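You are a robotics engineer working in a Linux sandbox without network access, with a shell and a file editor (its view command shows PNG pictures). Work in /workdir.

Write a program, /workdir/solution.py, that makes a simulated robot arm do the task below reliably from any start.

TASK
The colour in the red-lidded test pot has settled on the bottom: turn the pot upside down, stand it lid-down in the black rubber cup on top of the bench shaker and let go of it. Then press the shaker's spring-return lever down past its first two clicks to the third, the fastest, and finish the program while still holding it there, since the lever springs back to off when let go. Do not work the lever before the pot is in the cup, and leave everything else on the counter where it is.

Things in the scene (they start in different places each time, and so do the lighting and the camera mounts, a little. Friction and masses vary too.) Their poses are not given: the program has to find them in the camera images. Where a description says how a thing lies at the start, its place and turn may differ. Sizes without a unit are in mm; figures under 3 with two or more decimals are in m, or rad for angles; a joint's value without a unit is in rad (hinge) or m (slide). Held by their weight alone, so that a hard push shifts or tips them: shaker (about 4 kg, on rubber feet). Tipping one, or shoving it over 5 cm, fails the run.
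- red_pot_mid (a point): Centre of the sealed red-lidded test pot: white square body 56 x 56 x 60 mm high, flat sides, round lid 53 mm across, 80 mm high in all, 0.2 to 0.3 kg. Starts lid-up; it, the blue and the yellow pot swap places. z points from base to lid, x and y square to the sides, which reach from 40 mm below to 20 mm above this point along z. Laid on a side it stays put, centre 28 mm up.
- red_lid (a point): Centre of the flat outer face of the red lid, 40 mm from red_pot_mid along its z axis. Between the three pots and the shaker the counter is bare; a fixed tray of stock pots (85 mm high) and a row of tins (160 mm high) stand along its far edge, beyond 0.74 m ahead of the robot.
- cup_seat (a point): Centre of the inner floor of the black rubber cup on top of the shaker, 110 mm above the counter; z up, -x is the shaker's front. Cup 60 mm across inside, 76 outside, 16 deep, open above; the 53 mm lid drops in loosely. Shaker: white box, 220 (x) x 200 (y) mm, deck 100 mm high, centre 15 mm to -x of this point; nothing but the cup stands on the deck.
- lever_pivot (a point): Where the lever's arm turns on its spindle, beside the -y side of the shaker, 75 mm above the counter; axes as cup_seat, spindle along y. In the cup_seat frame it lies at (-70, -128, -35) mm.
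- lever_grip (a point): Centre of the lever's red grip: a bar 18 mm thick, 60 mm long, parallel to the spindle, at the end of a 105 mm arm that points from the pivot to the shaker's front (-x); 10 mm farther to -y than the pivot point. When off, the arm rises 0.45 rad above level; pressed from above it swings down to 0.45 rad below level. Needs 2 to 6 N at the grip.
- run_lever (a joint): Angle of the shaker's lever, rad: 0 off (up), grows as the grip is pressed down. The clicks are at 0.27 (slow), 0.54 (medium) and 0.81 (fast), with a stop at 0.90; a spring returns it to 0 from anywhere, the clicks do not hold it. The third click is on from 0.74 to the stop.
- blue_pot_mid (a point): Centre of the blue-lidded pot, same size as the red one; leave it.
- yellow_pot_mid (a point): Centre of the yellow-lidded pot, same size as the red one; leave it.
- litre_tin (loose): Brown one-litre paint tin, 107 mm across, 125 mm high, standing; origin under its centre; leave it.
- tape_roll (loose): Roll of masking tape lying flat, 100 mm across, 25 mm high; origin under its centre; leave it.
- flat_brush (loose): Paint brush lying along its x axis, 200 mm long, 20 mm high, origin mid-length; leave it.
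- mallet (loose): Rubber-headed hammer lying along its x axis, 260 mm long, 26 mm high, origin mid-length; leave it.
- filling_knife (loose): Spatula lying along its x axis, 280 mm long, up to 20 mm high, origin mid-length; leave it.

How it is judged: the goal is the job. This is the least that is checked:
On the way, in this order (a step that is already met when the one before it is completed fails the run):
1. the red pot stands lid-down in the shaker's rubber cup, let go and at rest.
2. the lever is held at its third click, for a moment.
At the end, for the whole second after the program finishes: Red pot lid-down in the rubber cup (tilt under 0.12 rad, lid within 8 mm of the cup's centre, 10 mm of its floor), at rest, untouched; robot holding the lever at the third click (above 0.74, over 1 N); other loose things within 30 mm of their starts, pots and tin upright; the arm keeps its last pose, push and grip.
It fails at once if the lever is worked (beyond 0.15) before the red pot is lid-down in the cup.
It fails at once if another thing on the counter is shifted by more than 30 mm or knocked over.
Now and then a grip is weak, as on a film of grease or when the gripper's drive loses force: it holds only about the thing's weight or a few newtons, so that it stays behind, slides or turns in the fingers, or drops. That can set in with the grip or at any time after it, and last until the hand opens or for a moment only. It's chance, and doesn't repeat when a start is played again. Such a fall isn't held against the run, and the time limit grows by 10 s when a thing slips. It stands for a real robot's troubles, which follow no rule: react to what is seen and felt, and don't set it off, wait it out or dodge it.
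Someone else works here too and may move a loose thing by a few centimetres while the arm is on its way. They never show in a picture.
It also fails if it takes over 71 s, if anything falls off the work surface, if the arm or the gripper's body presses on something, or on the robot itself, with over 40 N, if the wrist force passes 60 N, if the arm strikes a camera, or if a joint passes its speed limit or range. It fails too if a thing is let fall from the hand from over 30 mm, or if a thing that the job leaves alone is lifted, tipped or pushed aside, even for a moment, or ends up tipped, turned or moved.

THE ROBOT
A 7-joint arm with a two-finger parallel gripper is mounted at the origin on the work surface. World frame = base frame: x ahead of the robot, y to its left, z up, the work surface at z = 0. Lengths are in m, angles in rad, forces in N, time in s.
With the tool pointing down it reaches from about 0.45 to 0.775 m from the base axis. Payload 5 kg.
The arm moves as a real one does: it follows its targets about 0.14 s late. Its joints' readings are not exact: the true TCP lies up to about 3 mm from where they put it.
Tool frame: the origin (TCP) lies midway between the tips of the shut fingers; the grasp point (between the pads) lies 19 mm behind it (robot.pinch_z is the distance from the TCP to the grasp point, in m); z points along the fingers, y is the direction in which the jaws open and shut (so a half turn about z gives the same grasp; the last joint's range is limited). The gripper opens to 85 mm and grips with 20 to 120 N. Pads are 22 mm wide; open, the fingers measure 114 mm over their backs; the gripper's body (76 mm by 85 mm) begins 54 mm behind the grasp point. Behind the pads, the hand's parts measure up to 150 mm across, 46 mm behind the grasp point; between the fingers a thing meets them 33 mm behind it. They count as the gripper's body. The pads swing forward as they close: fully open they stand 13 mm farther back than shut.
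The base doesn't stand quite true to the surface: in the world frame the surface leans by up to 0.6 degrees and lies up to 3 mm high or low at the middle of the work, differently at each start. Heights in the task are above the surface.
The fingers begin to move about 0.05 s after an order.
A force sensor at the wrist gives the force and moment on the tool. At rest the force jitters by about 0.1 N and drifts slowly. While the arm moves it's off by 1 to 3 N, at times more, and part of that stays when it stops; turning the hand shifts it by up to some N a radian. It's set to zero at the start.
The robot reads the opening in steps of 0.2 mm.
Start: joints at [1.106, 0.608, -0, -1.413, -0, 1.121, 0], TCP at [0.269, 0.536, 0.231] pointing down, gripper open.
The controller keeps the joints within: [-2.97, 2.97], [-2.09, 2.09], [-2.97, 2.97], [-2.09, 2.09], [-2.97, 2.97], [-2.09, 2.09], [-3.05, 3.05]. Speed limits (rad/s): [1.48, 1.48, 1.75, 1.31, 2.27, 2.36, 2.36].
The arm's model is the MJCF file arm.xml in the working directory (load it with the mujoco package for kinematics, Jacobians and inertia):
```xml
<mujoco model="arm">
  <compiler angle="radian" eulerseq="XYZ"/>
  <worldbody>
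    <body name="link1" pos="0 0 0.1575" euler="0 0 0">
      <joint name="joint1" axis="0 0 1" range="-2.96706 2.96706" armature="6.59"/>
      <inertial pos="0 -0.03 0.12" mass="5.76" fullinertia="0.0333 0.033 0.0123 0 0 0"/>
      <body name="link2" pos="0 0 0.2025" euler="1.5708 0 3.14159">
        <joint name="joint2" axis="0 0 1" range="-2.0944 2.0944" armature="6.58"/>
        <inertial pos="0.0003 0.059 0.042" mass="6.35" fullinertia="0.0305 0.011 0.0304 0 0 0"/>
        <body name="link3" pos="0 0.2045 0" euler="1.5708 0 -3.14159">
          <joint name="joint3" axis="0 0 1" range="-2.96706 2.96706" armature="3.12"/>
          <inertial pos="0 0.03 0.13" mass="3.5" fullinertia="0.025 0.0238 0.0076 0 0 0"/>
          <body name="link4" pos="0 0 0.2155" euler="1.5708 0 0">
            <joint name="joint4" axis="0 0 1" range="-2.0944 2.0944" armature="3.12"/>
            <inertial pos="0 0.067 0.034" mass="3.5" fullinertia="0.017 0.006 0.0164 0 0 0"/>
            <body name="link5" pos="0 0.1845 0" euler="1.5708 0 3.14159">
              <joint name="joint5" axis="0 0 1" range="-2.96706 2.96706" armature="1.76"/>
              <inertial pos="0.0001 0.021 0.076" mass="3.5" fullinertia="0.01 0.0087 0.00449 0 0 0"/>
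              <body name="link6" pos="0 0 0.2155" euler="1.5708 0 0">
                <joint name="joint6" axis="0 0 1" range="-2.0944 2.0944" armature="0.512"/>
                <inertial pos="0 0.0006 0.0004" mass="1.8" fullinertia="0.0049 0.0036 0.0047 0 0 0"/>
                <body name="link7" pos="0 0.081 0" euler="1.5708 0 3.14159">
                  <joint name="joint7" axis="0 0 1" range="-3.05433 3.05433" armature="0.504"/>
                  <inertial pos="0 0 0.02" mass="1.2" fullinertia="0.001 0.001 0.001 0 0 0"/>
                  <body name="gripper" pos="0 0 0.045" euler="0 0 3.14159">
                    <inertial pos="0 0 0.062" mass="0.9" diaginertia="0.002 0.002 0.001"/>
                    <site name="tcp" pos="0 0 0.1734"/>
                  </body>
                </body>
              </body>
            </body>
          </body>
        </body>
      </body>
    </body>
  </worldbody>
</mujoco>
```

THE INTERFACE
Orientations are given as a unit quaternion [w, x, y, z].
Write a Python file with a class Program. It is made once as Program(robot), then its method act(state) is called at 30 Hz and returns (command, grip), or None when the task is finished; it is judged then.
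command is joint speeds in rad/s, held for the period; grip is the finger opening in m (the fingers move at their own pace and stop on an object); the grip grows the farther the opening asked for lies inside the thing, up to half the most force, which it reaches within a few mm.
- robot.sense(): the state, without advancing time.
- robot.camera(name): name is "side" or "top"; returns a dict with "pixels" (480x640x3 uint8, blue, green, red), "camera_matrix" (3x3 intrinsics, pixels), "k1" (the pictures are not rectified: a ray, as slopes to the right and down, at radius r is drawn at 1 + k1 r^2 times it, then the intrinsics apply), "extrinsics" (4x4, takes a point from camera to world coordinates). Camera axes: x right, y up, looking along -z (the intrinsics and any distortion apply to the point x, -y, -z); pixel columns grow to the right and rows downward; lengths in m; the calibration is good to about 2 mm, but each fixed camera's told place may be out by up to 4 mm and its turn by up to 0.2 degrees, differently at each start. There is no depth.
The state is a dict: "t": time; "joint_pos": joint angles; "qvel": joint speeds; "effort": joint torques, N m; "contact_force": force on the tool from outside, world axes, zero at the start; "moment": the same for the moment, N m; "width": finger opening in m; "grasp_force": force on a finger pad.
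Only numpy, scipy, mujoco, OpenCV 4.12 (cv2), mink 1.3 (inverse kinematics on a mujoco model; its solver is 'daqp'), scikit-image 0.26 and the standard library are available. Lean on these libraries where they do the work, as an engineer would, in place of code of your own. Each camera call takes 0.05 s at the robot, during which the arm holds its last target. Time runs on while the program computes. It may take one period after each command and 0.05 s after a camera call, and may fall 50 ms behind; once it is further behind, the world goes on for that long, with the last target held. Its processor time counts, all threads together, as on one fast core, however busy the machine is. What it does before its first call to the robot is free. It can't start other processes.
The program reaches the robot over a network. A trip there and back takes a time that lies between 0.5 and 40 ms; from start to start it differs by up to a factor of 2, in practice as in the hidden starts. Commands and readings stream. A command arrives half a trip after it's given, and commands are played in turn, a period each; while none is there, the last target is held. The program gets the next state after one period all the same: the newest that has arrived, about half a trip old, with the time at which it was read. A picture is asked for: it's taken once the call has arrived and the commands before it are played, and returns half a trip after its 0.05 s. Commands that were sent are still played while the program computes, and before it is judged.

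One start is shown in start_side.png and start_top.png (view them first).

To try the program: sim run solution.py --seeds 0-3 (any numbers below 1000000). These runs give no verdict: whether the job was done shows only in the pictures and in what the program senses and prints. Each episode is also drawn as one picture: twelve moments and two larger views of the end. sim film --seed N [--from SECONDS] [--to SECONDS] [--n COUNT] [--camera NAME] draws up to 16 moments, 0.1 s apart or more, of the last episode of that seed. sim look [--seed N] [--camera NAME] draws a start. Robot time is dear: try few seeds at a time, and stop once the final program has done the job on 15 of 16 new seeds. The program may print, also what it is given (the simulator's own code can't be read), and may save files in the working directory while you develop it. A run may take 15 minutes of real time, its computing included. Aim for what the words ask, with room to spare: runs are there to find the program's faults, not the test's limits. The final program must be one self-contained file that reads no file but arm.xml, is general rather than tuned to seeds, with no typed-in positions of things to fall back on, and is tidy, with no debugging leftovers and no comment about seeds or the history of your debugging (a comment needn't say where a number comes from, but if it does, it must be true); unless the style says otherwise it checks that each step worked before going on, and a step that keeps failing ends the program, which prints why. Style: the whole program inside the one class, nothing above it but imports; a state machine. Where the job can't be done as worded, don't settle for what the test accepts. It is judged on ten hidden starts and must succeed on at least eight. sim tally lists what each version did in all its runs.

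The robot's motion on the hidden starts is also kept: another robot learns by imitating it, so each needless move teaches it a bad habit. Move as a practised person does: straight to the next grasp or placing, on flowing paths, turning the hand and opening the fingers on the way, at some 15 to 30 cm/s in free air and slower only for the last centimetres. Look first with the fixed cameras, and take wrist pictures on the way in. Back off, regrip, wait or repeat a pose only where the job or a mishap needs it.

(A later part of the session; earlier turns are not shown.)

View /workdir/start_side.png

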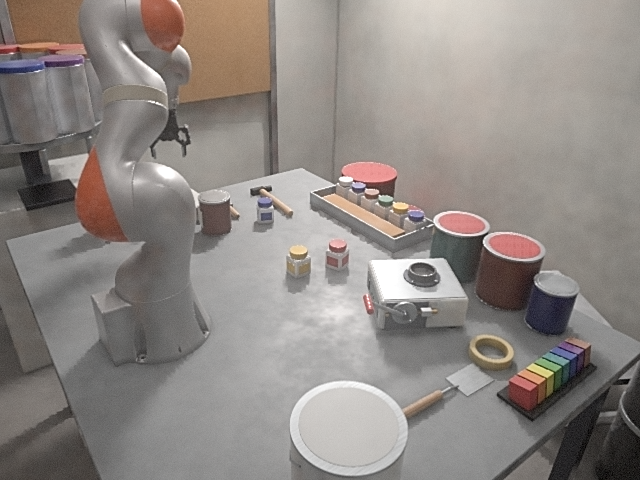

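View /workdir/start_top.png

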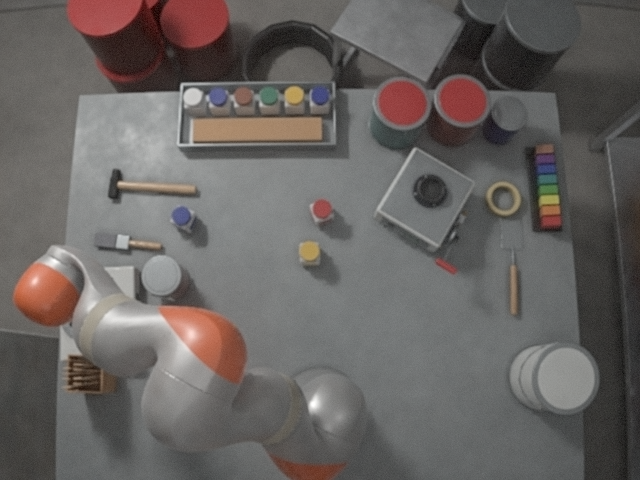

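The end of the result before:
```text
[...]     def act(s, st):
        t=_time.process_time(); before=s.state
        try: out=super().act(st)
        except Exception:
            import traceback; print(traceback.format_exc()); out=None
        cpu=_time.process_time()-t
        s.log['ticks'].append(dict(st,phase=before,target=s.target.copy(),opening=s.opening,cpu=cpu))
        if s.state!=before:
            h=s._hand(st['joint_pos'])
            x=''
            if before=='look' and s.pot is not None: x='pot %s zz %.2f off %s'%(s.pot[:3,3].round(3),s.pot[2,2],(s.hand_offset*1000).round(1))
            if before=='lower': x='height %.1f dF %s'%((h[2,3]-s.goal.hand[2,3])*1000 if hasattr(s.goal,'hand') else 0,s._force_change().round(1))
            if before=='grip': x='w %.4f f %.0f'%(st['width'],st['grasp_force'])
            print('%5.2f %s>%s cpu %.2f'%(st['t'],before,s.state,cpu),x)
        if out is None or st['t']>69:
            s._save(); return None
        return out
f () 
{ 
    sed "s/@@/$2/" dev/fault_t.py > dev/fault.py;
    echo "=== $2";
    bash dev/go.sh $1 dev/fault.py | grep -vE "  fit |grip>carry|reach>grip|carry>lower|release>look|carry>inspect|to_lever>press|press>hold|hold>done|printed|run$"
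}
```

```bash
cd /workdir && sed -n 1200,1400p solution.py; cat dev/fault_t.py; sim tally; awk 'length>120' solution.py | wc -l
```

```text
                    if lid.centre[0] < self.FAR_EDGE and lid.centre[1] > self.cup[1, 3]
                    and lid.width > 0.04 and lid.length < 0.075]
            if name in self.others:
                lids = [lid for lid in lids if np.linalg.norm((lid.centre - self.others[name])[:2]) < 0.1]
            if lids:
                lid = min(lids, key=lambda lid: abs(lid.length - 0.055) + abs(lid.width - 0.055))
                place = np.array([*lid.centre[:2], self.counter])
                moved |= np.linalg.norm(place - self.others.get(name, place)) > 0.01
                self.others[name] = place
                self._put(name, self._pose(position=place))
        return moved

    def _find_tin(self, side):
        """The litre tin is where the side camera sees a brown wall with bare counter below and beside it."""
        brown = np.clip(side.red / (side.grey + 20), 0.04, 0.16)
        places = np.stack(np.meshgrid(np.arange(0.1, 0.62, 0.008), np.arange(0.15, 0.7, 0.008), [self.counter]), -1)
        places = places.reshape(-1, 1, 3)
        facing = self._turn(self.UP, np.arctan2(*(side.eye - places.mean(axis=(0, 1)))[1::-1]))
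        arc = np.array([[np.cos(a), np.sin(a), 0] for a in np.arcsin(np.linspace(-0.85, 0.85, 7))]) @ facing.T
        wall = np.vstack([0.0535 * arc + z * self.UP for z in (0.012, 0.04, 0.075, 0.11)])
        beside = np.vstack([0.08 * arc] + [[0.064 * side_ * facing[:, 1] + z * self.UP for z in (0.02, 0.05, 0.08)]
                                           for side_ in (-1, 1)])
        scores = (self._sample(side, brown, places + wall).mean(axis=1)
                  - self._sample(side, brown, places + beside).mean(axis=1))
        if scores.max() > 0.02:
            self._put("tin", self._pose(position=places[np.argmax(scores), 0]))

    def _find_tools(self, top):
        """Low things show by their wooden handles; the tape has much the same colour."""
        tools = [patch for patch in self._patches(top, top.yellow > 16, self.counter + 0.015, 60)
                 if 0.25 < patch.centre[0] < self.FAR_EDGE and patch.length > 0.06 and abs(patch.centre[1]) < 0.65]
        yellow = self.others.get("yellow", np.full(3, np.inf))
        tools = [tool for tool in tools if np.linalg.norm((tool.centre - yellow)[:2]) > 0.03]
        self.tools = [tool.centre for tool in tools]
        for i, tool in enumerate(tools[:self.TOOL_SLOTS]):
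            geom = self.scene.geom(f"tool{i}")
            geom.size[:2] = self.scene.geom_aabb[geom.id, 3:5] = tool.length / 2, tool.width / 2
            self._put(f"tool{i}", self._pose(self._turn(self.UP, tool.yaw), [*tool.centre[:2], 0.013]))

    def _update_surroundings(self, views):
        self._follow_shaker(views)
        self._find_other_pots(views[0])
        if self.pot is None:
            self._find_tin(views[1])
            self._find_tools(views[0])

    def _fit_resting_pot(self, views, guess, **steps):
        return self._fit(views, self._pot_parts, guess, self._freedom([0.008, 0.008, 0.003], 0.25 * self.UP), **steps)

    def _red_places(self, views):
        """Places on the counter or the deck where a red patch could be the pot, likeliest first."""
        places = []
        for view, support in itertools.product(views, (0, 0.1, self.SEAT_HEIGHT + self.CUP_DEPTH)):
            for patch in self._patches(view, view.red > 22, self.counter + support + 0.05, 15):
                x, y, _ = local = (patch.centre - self.cup[:3, 3]) @ self.cup[:3, :3]
                on_shaker = abs(x + 0.015) < 0.11 and abs(y) < 0.1
                if (on_shaker != (support > 0) or (support > 0.1 and np.hypot(*local[:2]) > 0.06)
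                        or not 0.2 < patch.centre[0] < self.FAR_EDGE + 0.02 or abs(patch.centre[1]) > 0.6
                        or not self._visible(view.eye, patch.centre)):
                    continue
                cloud = patch.centre + np.vstack([self._ring(0.018, z) for z in (-0.02, 0.0, 0.02)])
                score = sum(np.sqrt(max(self._sample(v, v.red, cloud).mean(), 0)) for v in views)
                places.append((score, patch.centre - 0.05 * self.UP))
        distinct = []
        for _, place in sorted(places, key=lambda item: -item[0]):
            if all(np.linalg.norm(place - other) > 0.02 for other in distinct):
                distinct.append(place)
        return distinct[:4]

    def _find_pot(self, views):
        """The resting pot's pose: where it is expected, else upright somewhere, else any way up."""
        fits = []
        for guesses in self._pot_guesses(views):
            rough = [fit for guess in guesses if (fit := self._fit_resting_pot(views, guess, coarse=4, fine=1))]
            best = sorted(rough, key=lambda fit: fit.cost + fit.mismatch)[:1 + len(guesses) // 8]
            refined = filter(None, (self._fit_resting_pot(views, fit.pose, coarse=2, fine=6) for fit in best))
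            fit = min(refined, key=lambda fit: fit.cost + fit.mismatch, default=None)
            if fit is not None:
                fits.append(fit)
                just_put_down = len(guesses) == 1 and self.held is not None
                if fit.mismatch < (self.FAIR_MATCH if just_put_down else self.GOOD_MATCH):
                    break
        fits = [self._allow_tilt(views, fit) for fit in sorted(fits, key=lambda fit: fit.mismatch)[:2]]
        fit = min(fits, key=lambda fit: fit.mismatch, default=None)
        return fit.pose if fit is not None and fit.mismatch < self.POOR_MATCH else None

    def _pot_guesses(self, views):
        if self.pot is not None:
            yield [self.pot]
        if self.goal is not None and self.goal.in_cup:
            yield self._cup_poses()[:6:2]
        places = self._red_places(views)
        upright = self._resting_poses("upright", 3)
        any_way = upright + self._resting_poses("lying", 12) + self._resting_poses("inverted", 3)
        for poses in [upright] * (self.goal is None) + [any_way]:
            for place in places:
                yield [self._shifted(pose, place) for pose in poses]

    def _allow_tilt(self, views, fit):
        """A pot on the shaker, or one that fits badly, may be propped up on something."""
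        if fit.mismatch < self.FAIR_MATCH / 2 and fit.pose[2, 3] < self.counter + 0.06:
            return fit
        tilted, freedom = fit, self._freedom([0.006] * 3, *(0.2 * np.eye(3)))
        for steps in ((4, 3), (0, 5)):
            tilted = tilted and self._fit(views, self._pot_parts, tilted.pose, freedom, *steps)
        better = tilted and tilted.mismatch < 0.8 * fit.mismatch and self._angle(tilted.pose, fit.pose) > 0.15
        return tilted if better else fit

    def _fit_held_pot(self, views, hand, guess, slide, turn, **steps):
        """A held pot can slide between the pads and turn about the jaws' axis, but little else."""
        freedom = self._freedom((hand[:3, :3] * [slide, 0.0015, slide]).T, turn * hand[:3, 1])
        return self._fit(views, self._pot_parts, guess, freedom, **steps)

    def _find_held_pot(self, views, hand):
        """The held pot's pose. It counts as turned in the fingers only if it clearly is."""
        expected = hand @ self.held
        fit = self._fit_held_pot(views, hand, expected, 0.005, 0.1, coarse=3, fine=5)
        if fit is None or fit.mismatch > self.FAIR_MATCH or self._angle(fit.pose, expected) > 0.3:
            guesses = [self._shifted(hand @ self._pose(self._turn([0, 1, 0], turn)) @ self.held, -sag * self.UP)
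                       for turn in np.arange(-2, 2.1, 0.4) for sag in (0, 0.018)]
            fits = [fit] + [self._fit_held_pot(views, hand, guess, 0.01, 0.2, coarse=4) for guess in guesses]
            fits = sorted(filter(None, fits), key=lambda fit: fit.mismatch)[:3]
            fits = [self._fit_held_pot(views, hand, fit.pose, 0.005, 0.15, coarse=3, fine=6) for fit in fits]
            fit = min(filter(None, fits), key=lambda fit: fit.mismatch, default=None)
        if fit is not None and self._angle(fit.pose, expected) < 0.04:
            fit = self._fit_held_pot(views, hand, self._pose(expected[:3, :3], fit.pose[:3, 3]), 0.003, 0.003, fine=5)
        return fit.pose if fit is not None and fit.mismatch < self.POOR_MATCH else None

    def _note_hand_offset(self, seen, expected):
        """Learn the hand's offset, once per grip, from where a pot that it has turned ends up.

        The offset counts once here and once, turned and centred by the jaws, at the grip.
        """
        gripped, self.gripped = self.gripped, None
        error = seen[:3, 3] - expected[:3, 3]
        if gripped is None or self._angle(seen, expected) > 0.06 or np.linalg.norm(error) > 0.016:
            return
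        effect = np.eye(3) - self._hand(self.target)[:3, :3] @ np.diag([1, 0, 1]) @ gripped[:3, :3].T
        self.offset_weight = self.offset_weight + effect.T @ effect
        self.hand_offset = self.hand_offset + np.linalg.solve(self.offset_weight, effect.T @ error)

    def _departs(self, view, pose, shift, angle, *turns):
        """A quick check on one picture: is the pot shifted or turned from `pose` by more than this?"""
        fit = self._fit([view], self._pot_parts, pose, self._freedom(0.006 * view.rotation.T[:2], *turns), 3, 2)
        return fit is not None and (fit.mismatch > self.POOR_MATCH or self._angle(fit.pose, pose) > angle
                                    or np.linalg.norm(fit.pose[:3, 3] - pose[:3, 3]) > shift)

    def _scene_changed(self, camera):
        """On the way in: has the pot been moved, or something else into the hand's way?"""
        view = self._pictures(camera)[0]
        if self._departs(view, self.pot, 0.007, 0.2, 0.1 * self.UP):
            return True
        if camera == "top" and self._find_other_pots(view):
            return self._gap(self.move.hands[-1], self.pot, False) < self.MIN_GAP
        return False

    def _slipped(self, camera):
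        """On the way down: has the pot turned or slid in the fingers?"""
        view = self._pictures(camera)[0]
        hand = self._hand(self.now["joint_pos"])
        return self._departs(view, hand @ self.held, 0.018, 0.35, 0.15 * hand[:3, 1])

    def _unseated(self, camera):
        """On the way out: is the pot anything but upright in the cup?"""
        return self._departs(self._pictures(camera)[0], self.pot, 0.007, 0.13, *(0.1 * np.eye(3)[:2]))

    def _lever_angle(self, side):
        """The lever's angle, from the two ends of its grip, which the fingers leave in view."""
        angles = np.arange(-0.2, 1.1, 0.01)
        along = np.outer([-0.026, -0.023, 0.016, 0.02, 0.024], [0, 1, 0])
        points = self._apply(self.cup, np.array([self._bar(angle) + along for angle in angles]))
        redness = self._sample(side, side.red, points).mean(axis=1)
        weights = np.maximum(redness - 0.6 * redness.max(), 0)
        return angles @ weights / weights.sum() if redness.max() > 8 else np.nan

_L=Program
class Program(_L):
    KIND,CUP,FRAC,TICKS,FORCE=@@
    n=0; on=False; over=False; w=.0548
    def act(s,st):
        if s.KIND=='rim' and s.state=='carry' and s.goal.in_cup and not s.over:
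            s.over=True; s.bias=np.array([.004,.004,-.003])*s.FRAC
        out=super().act(st)
        if out is None or s.over or s.KIND=='rim': return out
        if not s.on and s.state=='carry' and s.goal.in_cup==s.CUP and s.move.t>s.FRAC*s.move.duration: s.on=True; print('%.2f FAULT'%st['t'])
        if s.on:
            s.n+=1
            if s.n>s.TICKS or out[1]>.08: s.over=True; return out
            if s.KIND=='drop': return out[0],.062
            s.w+=np.clip((st["grasp_force"]-s.FORCE)*2e-6,-1e-4,1e-4)
            if s.n%15==0: print('   force %.1f width %.1f'%(st['grasp_force'],st['width']*1e3))
            return out[0],s.w
        return out
    def _find_held_pot(s,v,h):
        q=super()._find_held_pot(v,h)
        return s._shifted(q,s.bias) if s.KIND=='rim' and q is not None and s.over else q
versions 1-3: 25 runs
version 4, dev/logged.py: 3 runs, on seeds 0-2; peak wrist force 22 N, highest fall 0 mm, largest shift of a thing to be left alone 0 mm
version 5, dev/logged.py: 4 runs, on seeds 3-6; peak wrist force 23 N, highest fall 46 mm, largest shift of a thing to be left alone 0 mm
version 6, dev/logged.py: 6 runs, on seeds 7-12; peak wrist force 26 N, highest fall 1 mm, largest shift of a thing to be left alone 0 mm
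version 7, dev/logged.py: 1 runs, on seeds 13; peak wrist force 24 N, highest fall 10 mm, largest shift of a thing to be left alone 0 mm
version 8, dev/logged.py: 1 runs, on seeds 14; peak wrist force 16 N, highest fall 18 mm, largest shift of a thing to be left alone 0 mm
version 9, dev/logged.py: 1 runs, on seeds 15; peak wrist force 27 N, highest fall 32 mm, largest shift of a thing to be left alone 0 mm
version 10, dev/logged.py: 1 runs, on seeds 16; peak wrist force 17 N, highest fall 0 mm, largest shift of a thing to be left alone 0 mm
version 11, dev/logged.py: 1 runs, on seeds 14; peak wrist force 21 N, highest fall 41 mm, largest shift of a thing to be left alone 24 mm
version 12, dev/logged.py: 1 runs, on seeds 17; peak wrist force 21 N, highest fall 0 mm, largest shift of a thing to be left alone 0 mm
version 13, dev/logged.py: 1 runs, on seeds 18; peak wrist force 23 N, highest fall 7 mm, largest shift of a thing to be left alone 0 mm
version 14, dev/logged.py: 1 runs, on seeds 19; peak wrist force 21 N, highest fall 0 mm, largest shift of a thing to be left alone 0 mm
version 15, dev/logged.py: 1 runs, on seeds 20; peak wrist force 21 N, highest fall 0 mm, largest shift of a thing to be left alone 0 mm
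The program as it stands hasn't run.
2
```

```bash
cd /workdir && sim film --seed 14 --from 3 --to 16 --n 16 --camera top; ls -t data | head -12
```

```text
picture: /workdir/pics/part_1_14.png
run_a5e2c3.pkl
run_066899.pkl
run_aecc0c.pkl
run_a98b00.pkl
run_78cced.pkl
run_2a699e.pkl
run_2b0bc3.pkl
run_f9b251.pkl
run_cfc184.pkl
run_693405.pkl
run_5f8883.pkl
run_e11c59.pkl
```

View /workdir/pics/part_1_14.png

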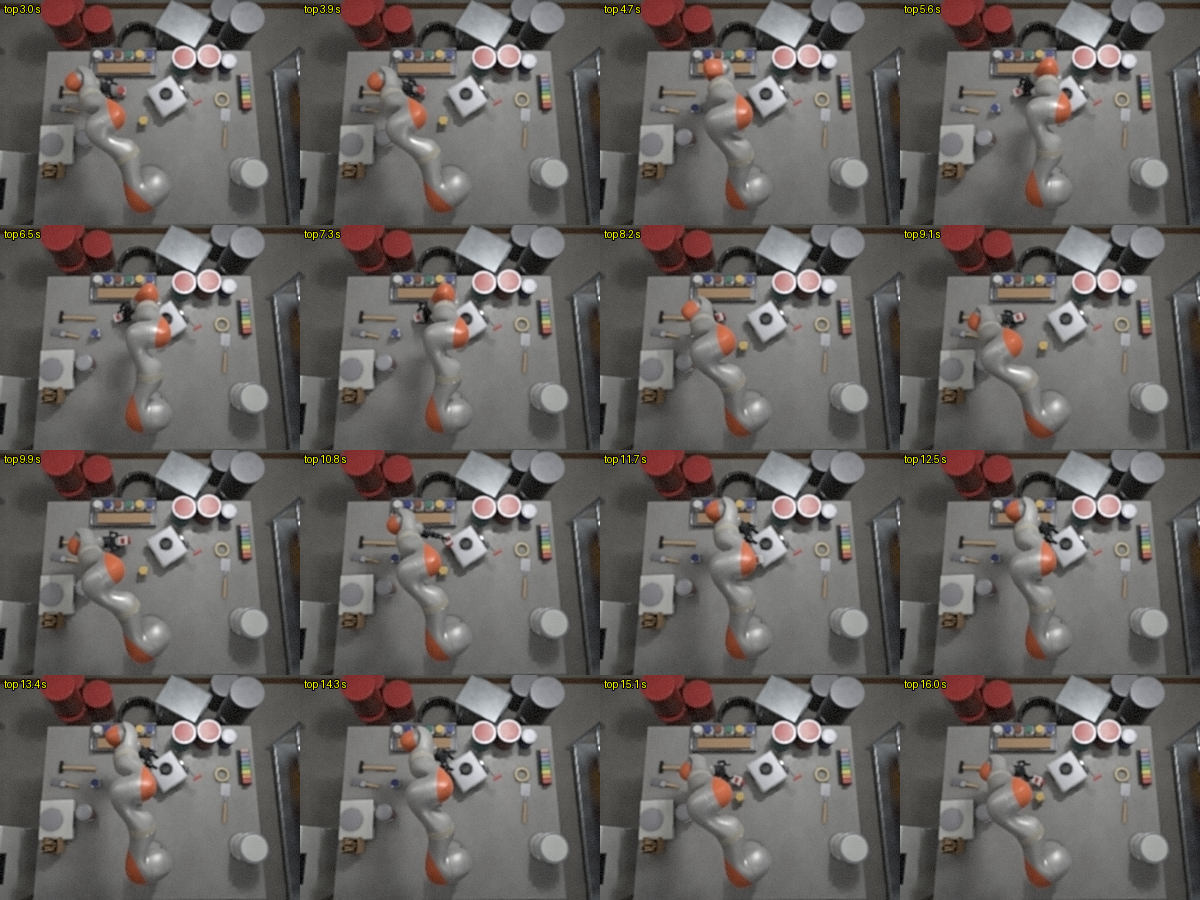

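```bash
cd /workdir && sim film --seed 14 --from 10.9 --to 18.4 --n 16 --camera side; cat dev/replay.py; python - <<'E'
import pickle,glob,os,numpy as np
for k in ['a5e2c3','066899','aecc0c','a98b00','78cced']:
    L=pickle.load(open(f'data/run_{k}.pkl','rb'))
    T=L['ticks'];print(k,T[-1]['t'],[(round(b['t'],1),b['phase']) for a,b in zip(T,T[1:]) if a['phase']!=b['phase']])
E
```

```text
picture: /workdir/pics/part_2_14.png
import sys; sys.path.insert(0,'dev'); sys.path.insert(0,'.')
from offline import *
import pickle, mujoco
def setup(key,cls=None):
    L=pickle.load(open(f'data/run_{key}.pkl','rb'))
    class RR:
        pinch_z=.0187
        def camera(s,n): s.cur=s.q.pop(0); return s.cur['shot']
        def sense(s): return s.cur['state']
    r=RR(); p=(cls or solution.Program)(r)
    def views(*idx):
        r.q=[L['pics'][i] for i in idx]; p.hand_offset=r.q[0]['off']; return p._pictures(*[x['name'] for x in r.q])
    p.now=L['pics'][0]['state']; V=views(0,1); p._find_shaker(V); p._find_far_edge(V[0]); p._update_surroundings(V)
    return L,p,views
def crop(p,v,pic,pose,half=32,z=6):
    c=np.round(p._project(v,pose[:3,3])).astype(int)-half
    im=cv2.resize(pic['shot']['pixels'][c[1]:c[1]+2*half,c[0]:c[0]+2*half],None,fx=z,fy=z,interpolation=cv2.INTER_CUBIC); o=im.copy()
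    w=p._window(v,p._pot_parts,pose)
    for s,red in p._pot_parts((v.eye-pose[:3,3])@pose[:3,:3]):
        u=(p._project(v,p._apply(pose,s))-c+.5)*z
        cv2.polylines(o,[cv2.convexHull(u.astype(np.int32))],True,(0,255,255) if red else (0,255,0),1)
    if w:
        for u in ((w.grid[:2,w.used].T-c+.5)*z).astype(int): cv2.circle(o,tuple(map(int,u)),0,(255,0,0),1)
    return np.hstack([im,o])
if __name__=='__main__':
    L,p,views=setup(sys.argv[1]); T=[]
    for i,x in enumerate(L['pics'][:int(sys.argv[2])]):
        if i<2: continue
        v=views(i)[0]; F=[f for f in L['fits'] if abs(f[0]-x['state']['t'])<.13 and f[4] and x['name'] in f[2]]
        pose=F[0][4]['pose'] if F else x['pot']
        im=crop(p,v,x,pose); cv2.putText(im,f"{i} {x['phase']} {x['state']['t']:.1f}",(3,15),0,.5,(0,255,255)); T.append(im)
    if len(T)%2: T.append(T[0]*0)
    cv2.imwrite('dev/m.png',np.vstack([np.hstack(T[i:i+2]) for i in range(0,len(T),2)]))
a5e2c3 23.1583 [(0.5, 'reach'), (3.2, 'clear'), (3.6, 'look'), (4.0, 'reach'), (6.2, 'grip'), (6.5, 'carry'), (6.7, 'clear'), (7.1, 'look'), (7.5, 'reach'), (8.2, 'grip'), (8.5, 'carry'), (11.2, 'lower'), (11.9, 'release'), (12.1, 'look'), (12.4, 'reach'), (14.2, 'grip'), (14.6, 'carry'), (16.8, 'inspect'), (17.0, 'lower'), (18.8, 'release'), (19.0, 'to_lever'), (20.9, 'press'), (22.9, 'hold')]
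066899 21.8917 [(0.5, 'reach'), (3.5, 'grip'), (3.9, 'carry'), (6.6, 'lower'), (7.3, 'release'), (7.5, 'look'), (7.7, 'reach'), (9.8, 'grip'), (10.1, 'carry'), (12.3, 'inspect'), (12.5, 'lower'), (13.3, 'inspect'), (13.6, 'lower'), (14.3, 'inspect'), (14.6, 'lower'), (15.4, 'inspect'), (15.7, 'lower'), (17.5, 'release'), (17.7, 'to_lever'), (19.6, 'press'), (21.6, 'hold')]
aecc0c 32.95 [(0.6, 'reach'), (2.1, 'clear'), (2.5, 'look'), (3.2, 'reach'), (3.9, 'grip'), (4.2, 'carry'), (6.7, 'lower'), (7.6, 'release'), (7.8, 'look'), (8.1, 'reach'), (9.8, 'grip'), (10.1, 'carry'), (12.9, 'clear'), (13.2, 'look'), (17.2, 'reach'), (18.3, 'grip'), (19.4, 'clear'), (20.2, 'look'), (24.0, 'reach'), (25.1, 'grip'), (25.4, 'carry'), (26.7, 'inspect'), (27.0, 'lower'), (28.7, 'release'), (28.9, 'to_lever'), (30.6, 'press'), (32.7, 'hold')]
a98b00 18.7333 [(0.5, 'reach'), (2.5, 'grip'), (2.8, 'carry'), (5.3, 'lower'), (6.0, 'release'), (6.2, 'look'), (6.5, 'reach'), (8.2, 'grip'), (8.5, 'carry'), (11.8, 'inspect'), (12.0, 'lower'), (14.0, 'release'), (14.2, 'to_lever'), (16.4, 'press'), (18.5, 'hold')]
78cced 28.4333 [(0.5, 'reach'), (3.2, 'grip'), (3.5, 'carry'), (5.8, 'lower'), (6.5, 'release'), (6.7, 'look'), (7.0, 'reach'), (8.7, 'grip'), (9.0, 'carry'), (11.0, 'clear'), (11.6, 'look'), (13.9, 'reach'), (14.8, 'clear'), (15.3, 'look'), (17.5, 'reach'), (18.8, 'grip'), (19.1, 'carry'), (21.6, 'inspect'), (21.8, 'lower'), (23.6, 'release'), (23.8, 'to_lever'), (26.1, 'press'), (28.1, 'hold')]
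```

View /workdir/pics/part_2_14.png

```bash
cd /workdir && OMP_NUM_THREADS=1 python - <<'E'
import sys; sys.path.insert(0,'dev')
from replay import *
L,p,views=setup('78cced')
T=[]
for i,x in enumerate(L['pics']):
    if x['name']=='top':
        v=views(i)[0]; p._find_other_pots(v); print(i,x['phase'],round(x['state']['t'],1),{k:o.round(3) for k,o in p.others.items()}, None if x['pot'] is None else x['pot'][:3,3].round(3))
    if 10<x['state']['t']<20:
        v=views(i)[0]
        c=np.round(p._project(v,np.array([.55,.1,.05]))).astype(int)-70
        im=cv2.resize(x['shot']['pixels'][c[1]:c[1]+140,c[0]:c[0]+140],None,fx=2.5,fy=2.5,interpolation=cv2.INTER_CUBIC); cv2.putText(im,f"{i} {x['phase']} {x['state']['t']:.1f}",(3,15),0,.5,(0,255,255)); T.append(im)
while len(T)%4: T.append(T[0]*0)
cv2.imwrite('dev/m.png',np.vstack([np.hstack(T[i:i+4]) for i in range(0,len(T),4)]))
E
```

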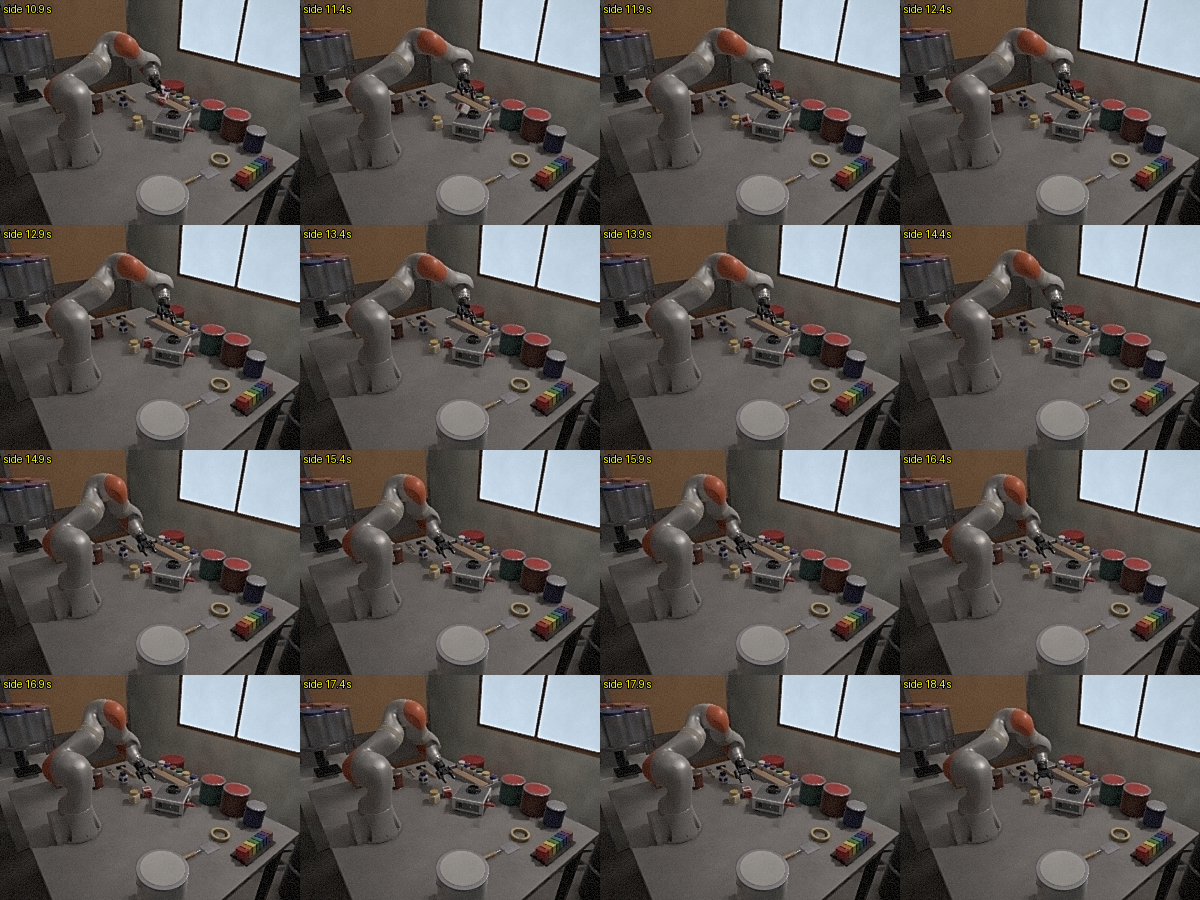

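```text
0 look 0.1 {'blue': array([ 0.503,  0.371, -0.   ]), 'yellow': array([ 0.416,  0.045, -0.   ])} None
2 reach 2.5 {'blue': array([ 0.503,  0.371, -0.   ]), 'yellow': array([ 0.416,  0.045, -0.   ])} [0.627 0.197 0.038]
3 grip 3.3 {'blue': array([ 0.503,  0.371, -0.   ]), 'yellow': array([ 0.416,  0.045, -0.   ])} [0.627 0.197 0.038]
5 look 6.8 {'blue': array([ 0.503,  0.371, -0.   ]), 'yellow': array([ 0.416,  0.045, -0.   ])} [0.62  0.213 0.033]
7 grip 8.7 {'blue': array([ 0.503,  0.371, -0.   ]), 'yellow': array([ 0.416,  0.045, -0.   ])} [0.622 0.21  0.027]
8 look 11.7 {'blue': array([ 0.504,  0.371, -0.   ]), 'yellow': array([ 0.416,  0.045, -0.   ])} [0.622 0.21  0.027]
11 look 15.3 {'blue': array([ 0.504,  0.371, -0.   ]), 'yellow': array([ 0.407,  0.067, -0.   ])} [0.596 0.104 0.025]
13 reach 18.1 {'blue': array([ 0.504,  0.371, -0.   ]), 'yellow': array([ 0.407,  0.068, -0.   ])} [0.524 0.082 0.026]
14 grip 18.9 {'blue': array([ 0.504,  0.371, -0.   ]), 'yellow': array([ 0.407,  0.066, -0.   ])} [0.524 0.082 0.026]
15 inspect 21.7 {'blue': array([ 0.503,  0.371, -0.   ]), 'yellow': array([ 0.407,  0.067, -0.   ])} [0.524 0.082 0.026]
```

```bash
cd /workdir && OMP_NUM_THREADS=1 python - <<'E'
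import sys; sys.path.insert(0,'dev')
from replay import *
L,p,views=setup('aecc0c')
T=[]
for i,x in enumerate(L['pics']):
    print(i,x['name'],x['phase'],round(x['state']['t'],1), None if x['pot'] is None else (x['pot'][:3,3].round(3), x['pot'][:3,2].round(2)))
    if 12<x['state']['t']<26:
        v=views(i)[0]
        c=np.round(p._project(v,p.cup[:3,3]+[0,0,.03])).astype(int)-50
        im=cv2.resize(x['shot']['pixels'][c[1]:c[1]+100,c[0]:c[0]+100],None,fx=3.5,fy=3.5,interpolation=cv2.INTER_CUBIC); cv2.putText(im,f"{i} {x['phase']} {x['state']['t']:.1f}",(3,15),0,.5,(0,255,255)); T.append(im)
print(p.cup[:3,3])
while len(T)%4: T.append(T[0]*0)
cv2.imwrite('dev/m.png',np.vstack([np.hstack(T[i:i+4]) for i in range(0,len(T),4)]))
E
```

View /workdir/dev/m.png

```text
0 top look 0.1 None
1 side look 0.1 None
2 side reach 2.1 (array([0.438, 0.274, 0.043]), array([0., 0., 1.]))
3 top look 2.6 (array([0.438, 0.274, 0.043]), array([0., 0., 1.]))
4 side look 2.6 (array([0.438, 0.274, 0.043]), array([0., 0., 1.]))
5 top grip 4.0 (array([0.462, 0.28 , 0.05 ]), array([0., 0., 1.]))
6 side carry 6.2 (array([0.462, 0.28 , 0.05 ]), array([0., 0., 1.]))
7 top look 7.8 (array([0.58 , 0.246, 0.032]), array([-0.24,  0.97, -0.  ]))
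8 side look 7.9 (array([0.58 , 0.246, 0.032]), array([-0.24,  0.97, -0.  ]))
9 top grip 9.8 (array([0.582, 0.245, 0.032]), array([-0.24,  0.97, -0.  ]))
10 top look 13.3 (array([0.582, 0.245, 0.032]), array([-0.24,  0.97, -0.  ]))
11 side look 13.3 (array([0.582, 0.245, 0.032]), array([-0.24,  0.97, -0.  ]))
12 side reach 17.5 (array([ 0.608, -0.204,  0.131]), array([ 0.05,  0.36, -0.93]))
13 top grip 18.4 (array([ 0.608, -0.204,  0.131]), array([ 0.05,  0.36, -0.93]))
14 top look 20.3 (array([ 0.608, -0.204,  0.131]), array([ 0.05,  0.36, -0.93]))
15 side look 20.3 (array([ 0.608, -0.204,  0.131]), array([ 0.05,  0.36, -0.93]))
16 side reach 24.3 (array([ 0.569, -0.242,  0.159]), array([-0.01,  0.34, -0.94]))
17 top grip 25.2 (array([ 0.569, -0.242,  0.159]), array([-0.01,  0.34, -0.94]))
18 top inspect 26.8 (array([ 0.569, -0.242,  0.159]), array([-0.01,  0.34, -0.94]))
19 side inspect 26.8 (array([ 0.569, -0.242,  0.159]), array([-0.01,  0.34, -0.94]))
20 side to_lever 29.4 (array([ 0.57 , -0.234,  0.152]), array([-0.,  0., -1.]))
21 side hold 33.0 (array([ 0.57 , -0.234,  0.152]), array([-0.,  0., -1.]))
[ 0.57  -0.234  0.111]
```

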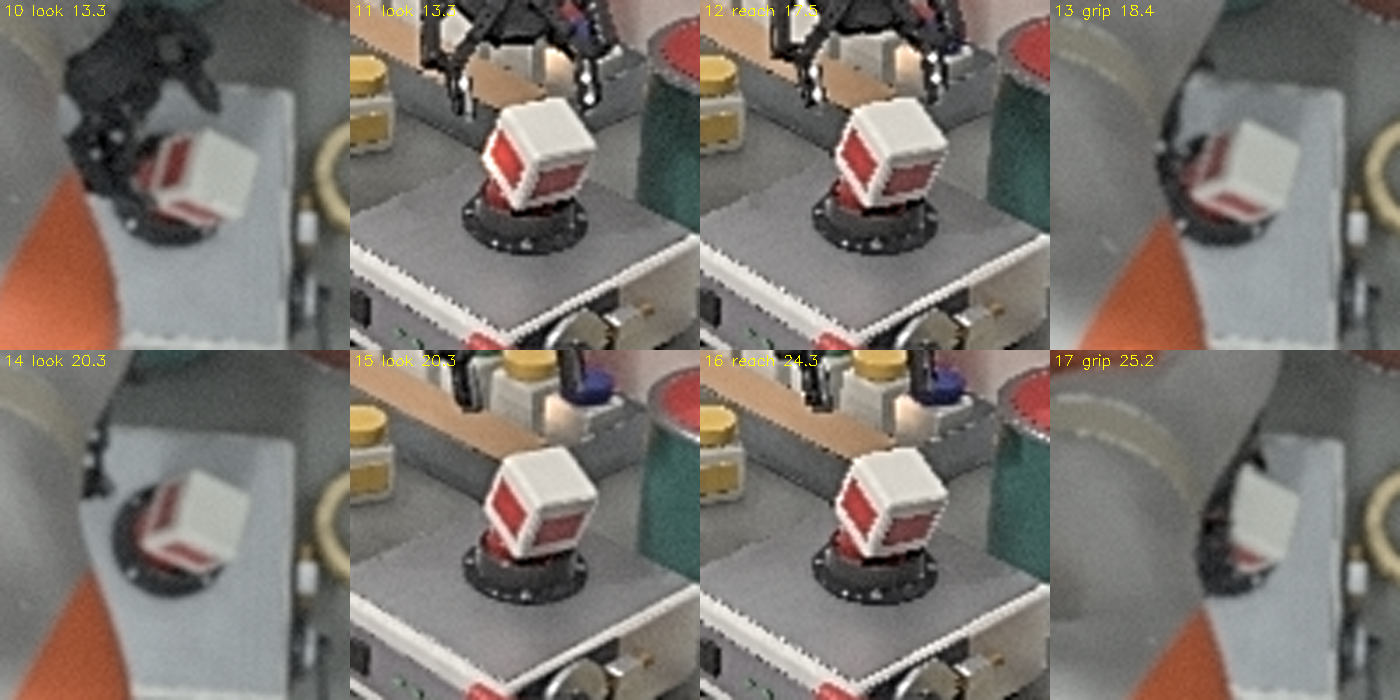

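```bash
cd /workdir && python - <<'E'
import pickle,numpy as np
L=pickle.load(open('data/run_aecc0c.pkl','rb'))
for t,s,v,pose,f in L['fits']:
    if s=='look' and f and (2<t<4 or (t>13 and f['mismatch']<.25)): print(round(t,1),pose[:3,3].round(3),'->',f['pose'][:3,3].round(3),f['pose'][:3,2].round(2),'mis %.3f cost %.3f'%(f['mismatch'],f['cost']),f['cameras'])
import glob,os
for fn in sorted(glob.glob('data/run_*.pkl'),key=os.path.getmtime)[-14:]:
    L=pickle.load(open(fn,'rb'))
    out=[]
    ts=sorted({f[0] for f in L['fits'] if f[1]=='look'})
    for t in ts:
        F=[f[4] for f in L['fits'] if f[0]==t and f[4] and f[1]=='look' and f[4]['mismatch']<.9]
        if F:
            b=min(F,key=lambda f:f['mismatch']); out.append((round(t,1),b.get('cameras'),round(b['pose'][2,3],3),round(b['mismatch'],2),len(F)))
    print(fn[9:15],[tuple(map(lambda x: float(x) if x is not None else None,o)) for o in out])
E
```

```text
2.6 [0.438 0.274 0.043] -> [0.466 0.288 0.045] [0. 0. 1.] mis 0.013 cost 0.169 1
2.6 [0.466 0.288 0.045] -> [0.463 0.282 0.049] [0. 0. 1.] mis 0.261 cost 0.151 2
2.6 [0.492 0.337 0.041] -> [0.481 0.315 0.03 ] [0. 0. 1.] mis 0.459 cost 0.127 2
2.6 [0.492 0.337 0.041] -> [0.483 0.317 0.029] [0. 0. 1.] mis 0.495 cost 0.267 2
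2.6 [0.492 0.337 0.041] -> [0.481 0.312 0.031] [0. 0. 1.] mis 0.488 cost 0.174 2
2.6 [0.481 0.315 0.03 ] -> [0.487 0.324 0.025] [0. 0. 1.] mis 0.456 cost 0.125 2
2.6 [0.444 0.235 0.041] -> [0.453 0.267 0.046] [0. 0. 1.] mis 0.247 cost 0.461 1
2.6 [0.444 0.235 0.041] -> [0.45  0.263 0.05 ] [0. 0. 1.] mis 0.277 cost 0.517 1
2.6 [0.444 0.235 0.041] -> [0.441 0.245 0.055] [0. 0. 1.] mis 0.412 cost 0.601 1
2.6 [0.453 0.267 0.046] -> [0.462 0.28  0.05 ] [0. 0. 1.] mis 0.012 cost 0.175 1
2.6 [0.463 0.282 0.049] -> [0.46  0.278 0.052] [-0.01 -0.02  1.  ] mis 0.200 cost 0.156 2
2.6 [0.46  0.278 0.052] -> [0.46  0.278 0.051] [-0.   -0.01  1.  ] mis 0.013 cost 0.199 1
13.3 [ 0.566 -0.247  0.157] -> [ 0.56  -0.254  0.163] [ 0. -0. -1.] mis 0.199 cost 0.470 2
13.3 [ 0.583 -0.233  0.144] -> [ 0.602 -0.217  0.131] [ 0. -0. -1.] mis 0.206 cost 0.491 2
13.3 [ 0.56  -0.254  0.163] -> [ 0.562 -0.247  0.163] [ 0.03  0.37 -0.93] mis 0.080 cost 0.238 2
13.3 [ 0.562 -0.247  0.163] -> [ 0.562 -0.247  0.163] [ 0.03  0.35 -0.93] mis 0.067 cost 0.225 2
13.3 [ 0.602 -0.217  0.131] -> [ 0.609 -0.203  0.131] [ 0.09  0.4  -0.91] mis 0.046 cost 0.305 1
13.3 [ 0.609 -0.203  0.131] -> [ 0.608 -0.204  0.131] [ 0.05  0.36 -0.93] mis 0.051 cost 0.279 1
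20.3 [ 0.608 -0.204  0.131] -> [ 0.607 -0.205  0.132] [ 0.03  0.37 -0.93] mis 0.176 cost 0.238 2
20.3 [ 0.607 -0.205  0.132] -> [ 0.612 -0.201  0.129] [ 0.05  0.37 -0.93] mis 0.138 cost 0.216 2
20.3 [ 0.572 -0.241  0.153] -> [ 0.569 -0.248  0.156] [ 0. -0. -1.] mis 0.240 cost 0.370 2
20.3 [ 0.575 -0.233  0.15 ] -> [ 0.569 -0.247  0.155] [ 0. -0. -1.] mis 0.206 cost 0.350 2
20.3 [ 0.612 -0.201  0.129] -> [ 0.613 -0.2    0.129] [ 0.07  0.4  -0.91] mis 0.099 cost 0.205 2
20.3 [ 0.613 -0.2    0.129] -> [ 0.613 -0.201  0.129] [ 0.05  0.35 -0.94] mis 0.100 cost 0.194 2
20.3 [ 0.569 -0.247  0.155] -> [ 0.569 -0.242  0.159] [-0.01  0.33 -0.94] mis 0.040 cost 0.147 2
20.3 [ 0.569 -0.242  0.159] -> [ 0.569 -0.242  0.159] [-0.01  0.34 -0.94] mis 0.040 cost 0.138 2
5e2d3b [(0.1, 1.0, 0.11, 0.0, 6.0), (7.0, 2.0, 0.031, 0.06, 2.0)]
d60dbc [(0.1, 1.0, 0.11, 0.0, 6.0), (7.3, 2.0, 0.032, 0.03, 2.0)]
e11c59 [(0.1, 1.0, 0.11, 0.0, 6.0), (3.4, 2.0, 0.037, 0.01, 2.0), (8.8, 2.0, 0.026, 0.04, 2.0)]
5f8883 [(0.1, 1.0, 0.11, 0.0, 6.0), (3.1, 2.0, 0.031, 0.11, 4.0), (11.7, 1.0, 0.028, 0.14, 27.0), (13.6, 1.0, 0.027, 0.09, 2.0)]
693405 [(0.1, 1.0, 0.11, 0.0, 6.0), (7.0, 2.0, 0.029, 0.02, 2.0)]
cfc184 [(0.1, 1.0, 0.11, 0.0, 6.0), (8.9, 2.0, 0.028, 0.02, 2.0)]
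f9b251 [(0.1, 1.0, 0.11, 0.0, 6.0), (2.7, 2.0, 0.04, 0.01, 2.0), (6.2, 1.0, 0.02, 0.02, 21.0)]
2b0bc3 [(0.1, 1.0, 0.11, 0.0, 6.0), (7.2, 2.0, 0.03, 0.09, 2.0), (15.8, 1.0, 0.026, 0.08, 66.0), (22.9, 2.0, 0.03, 0.05, 2.0)]
2a699e [(0.1, 1.0, 0.11, 0.0, 6.0), (2.2, 1.0, 0.035, 0.01, 2.0), (7.6, 2.0, 0.027, 0.02, 2.0)]
78cced [(0.1, 1.0, 0.11, 0.0, 6.0), (6.8, 2.0, 0.027, 0.02, 2.0), (11.7, 1.0, 0.025, 0.16, 55.0), (15.4, 2.0, 0.026, 0.03, 44.0)]
a98b00 [(0.1, 1.0, 0.11, 0.0, 6.0), (6.3, 2.0, 0.03, 0.03, 2.0)]
aecc0c [(0.1, 1.0, 0.11, 0.0, 6.0), (2.6, 1.0, 0.05, 0.01, 12.0), (7.9, 2.0, 0.032, 0.03, 2.0), (13.3, 1.0, 0.131, 0.05, 92.0), (20.3, 2.0, 0.159, 0.04, 93.0)]
066899 [(0.1, 1.0, 0.11, 0.0, 6.0), (7.6, 2.0, 0.031, 0.02, 2.0)]
a5e2c3 [(0.1, 1.0, 0.11, 0.0, 6.0), (3.7, 2.0, 0.038, 0.0, 2.0), (7.2, 1.0, 0.038, 0.01, 2.0), (12.2, 2.0, 0.026, 0.02, 2.0)]
```

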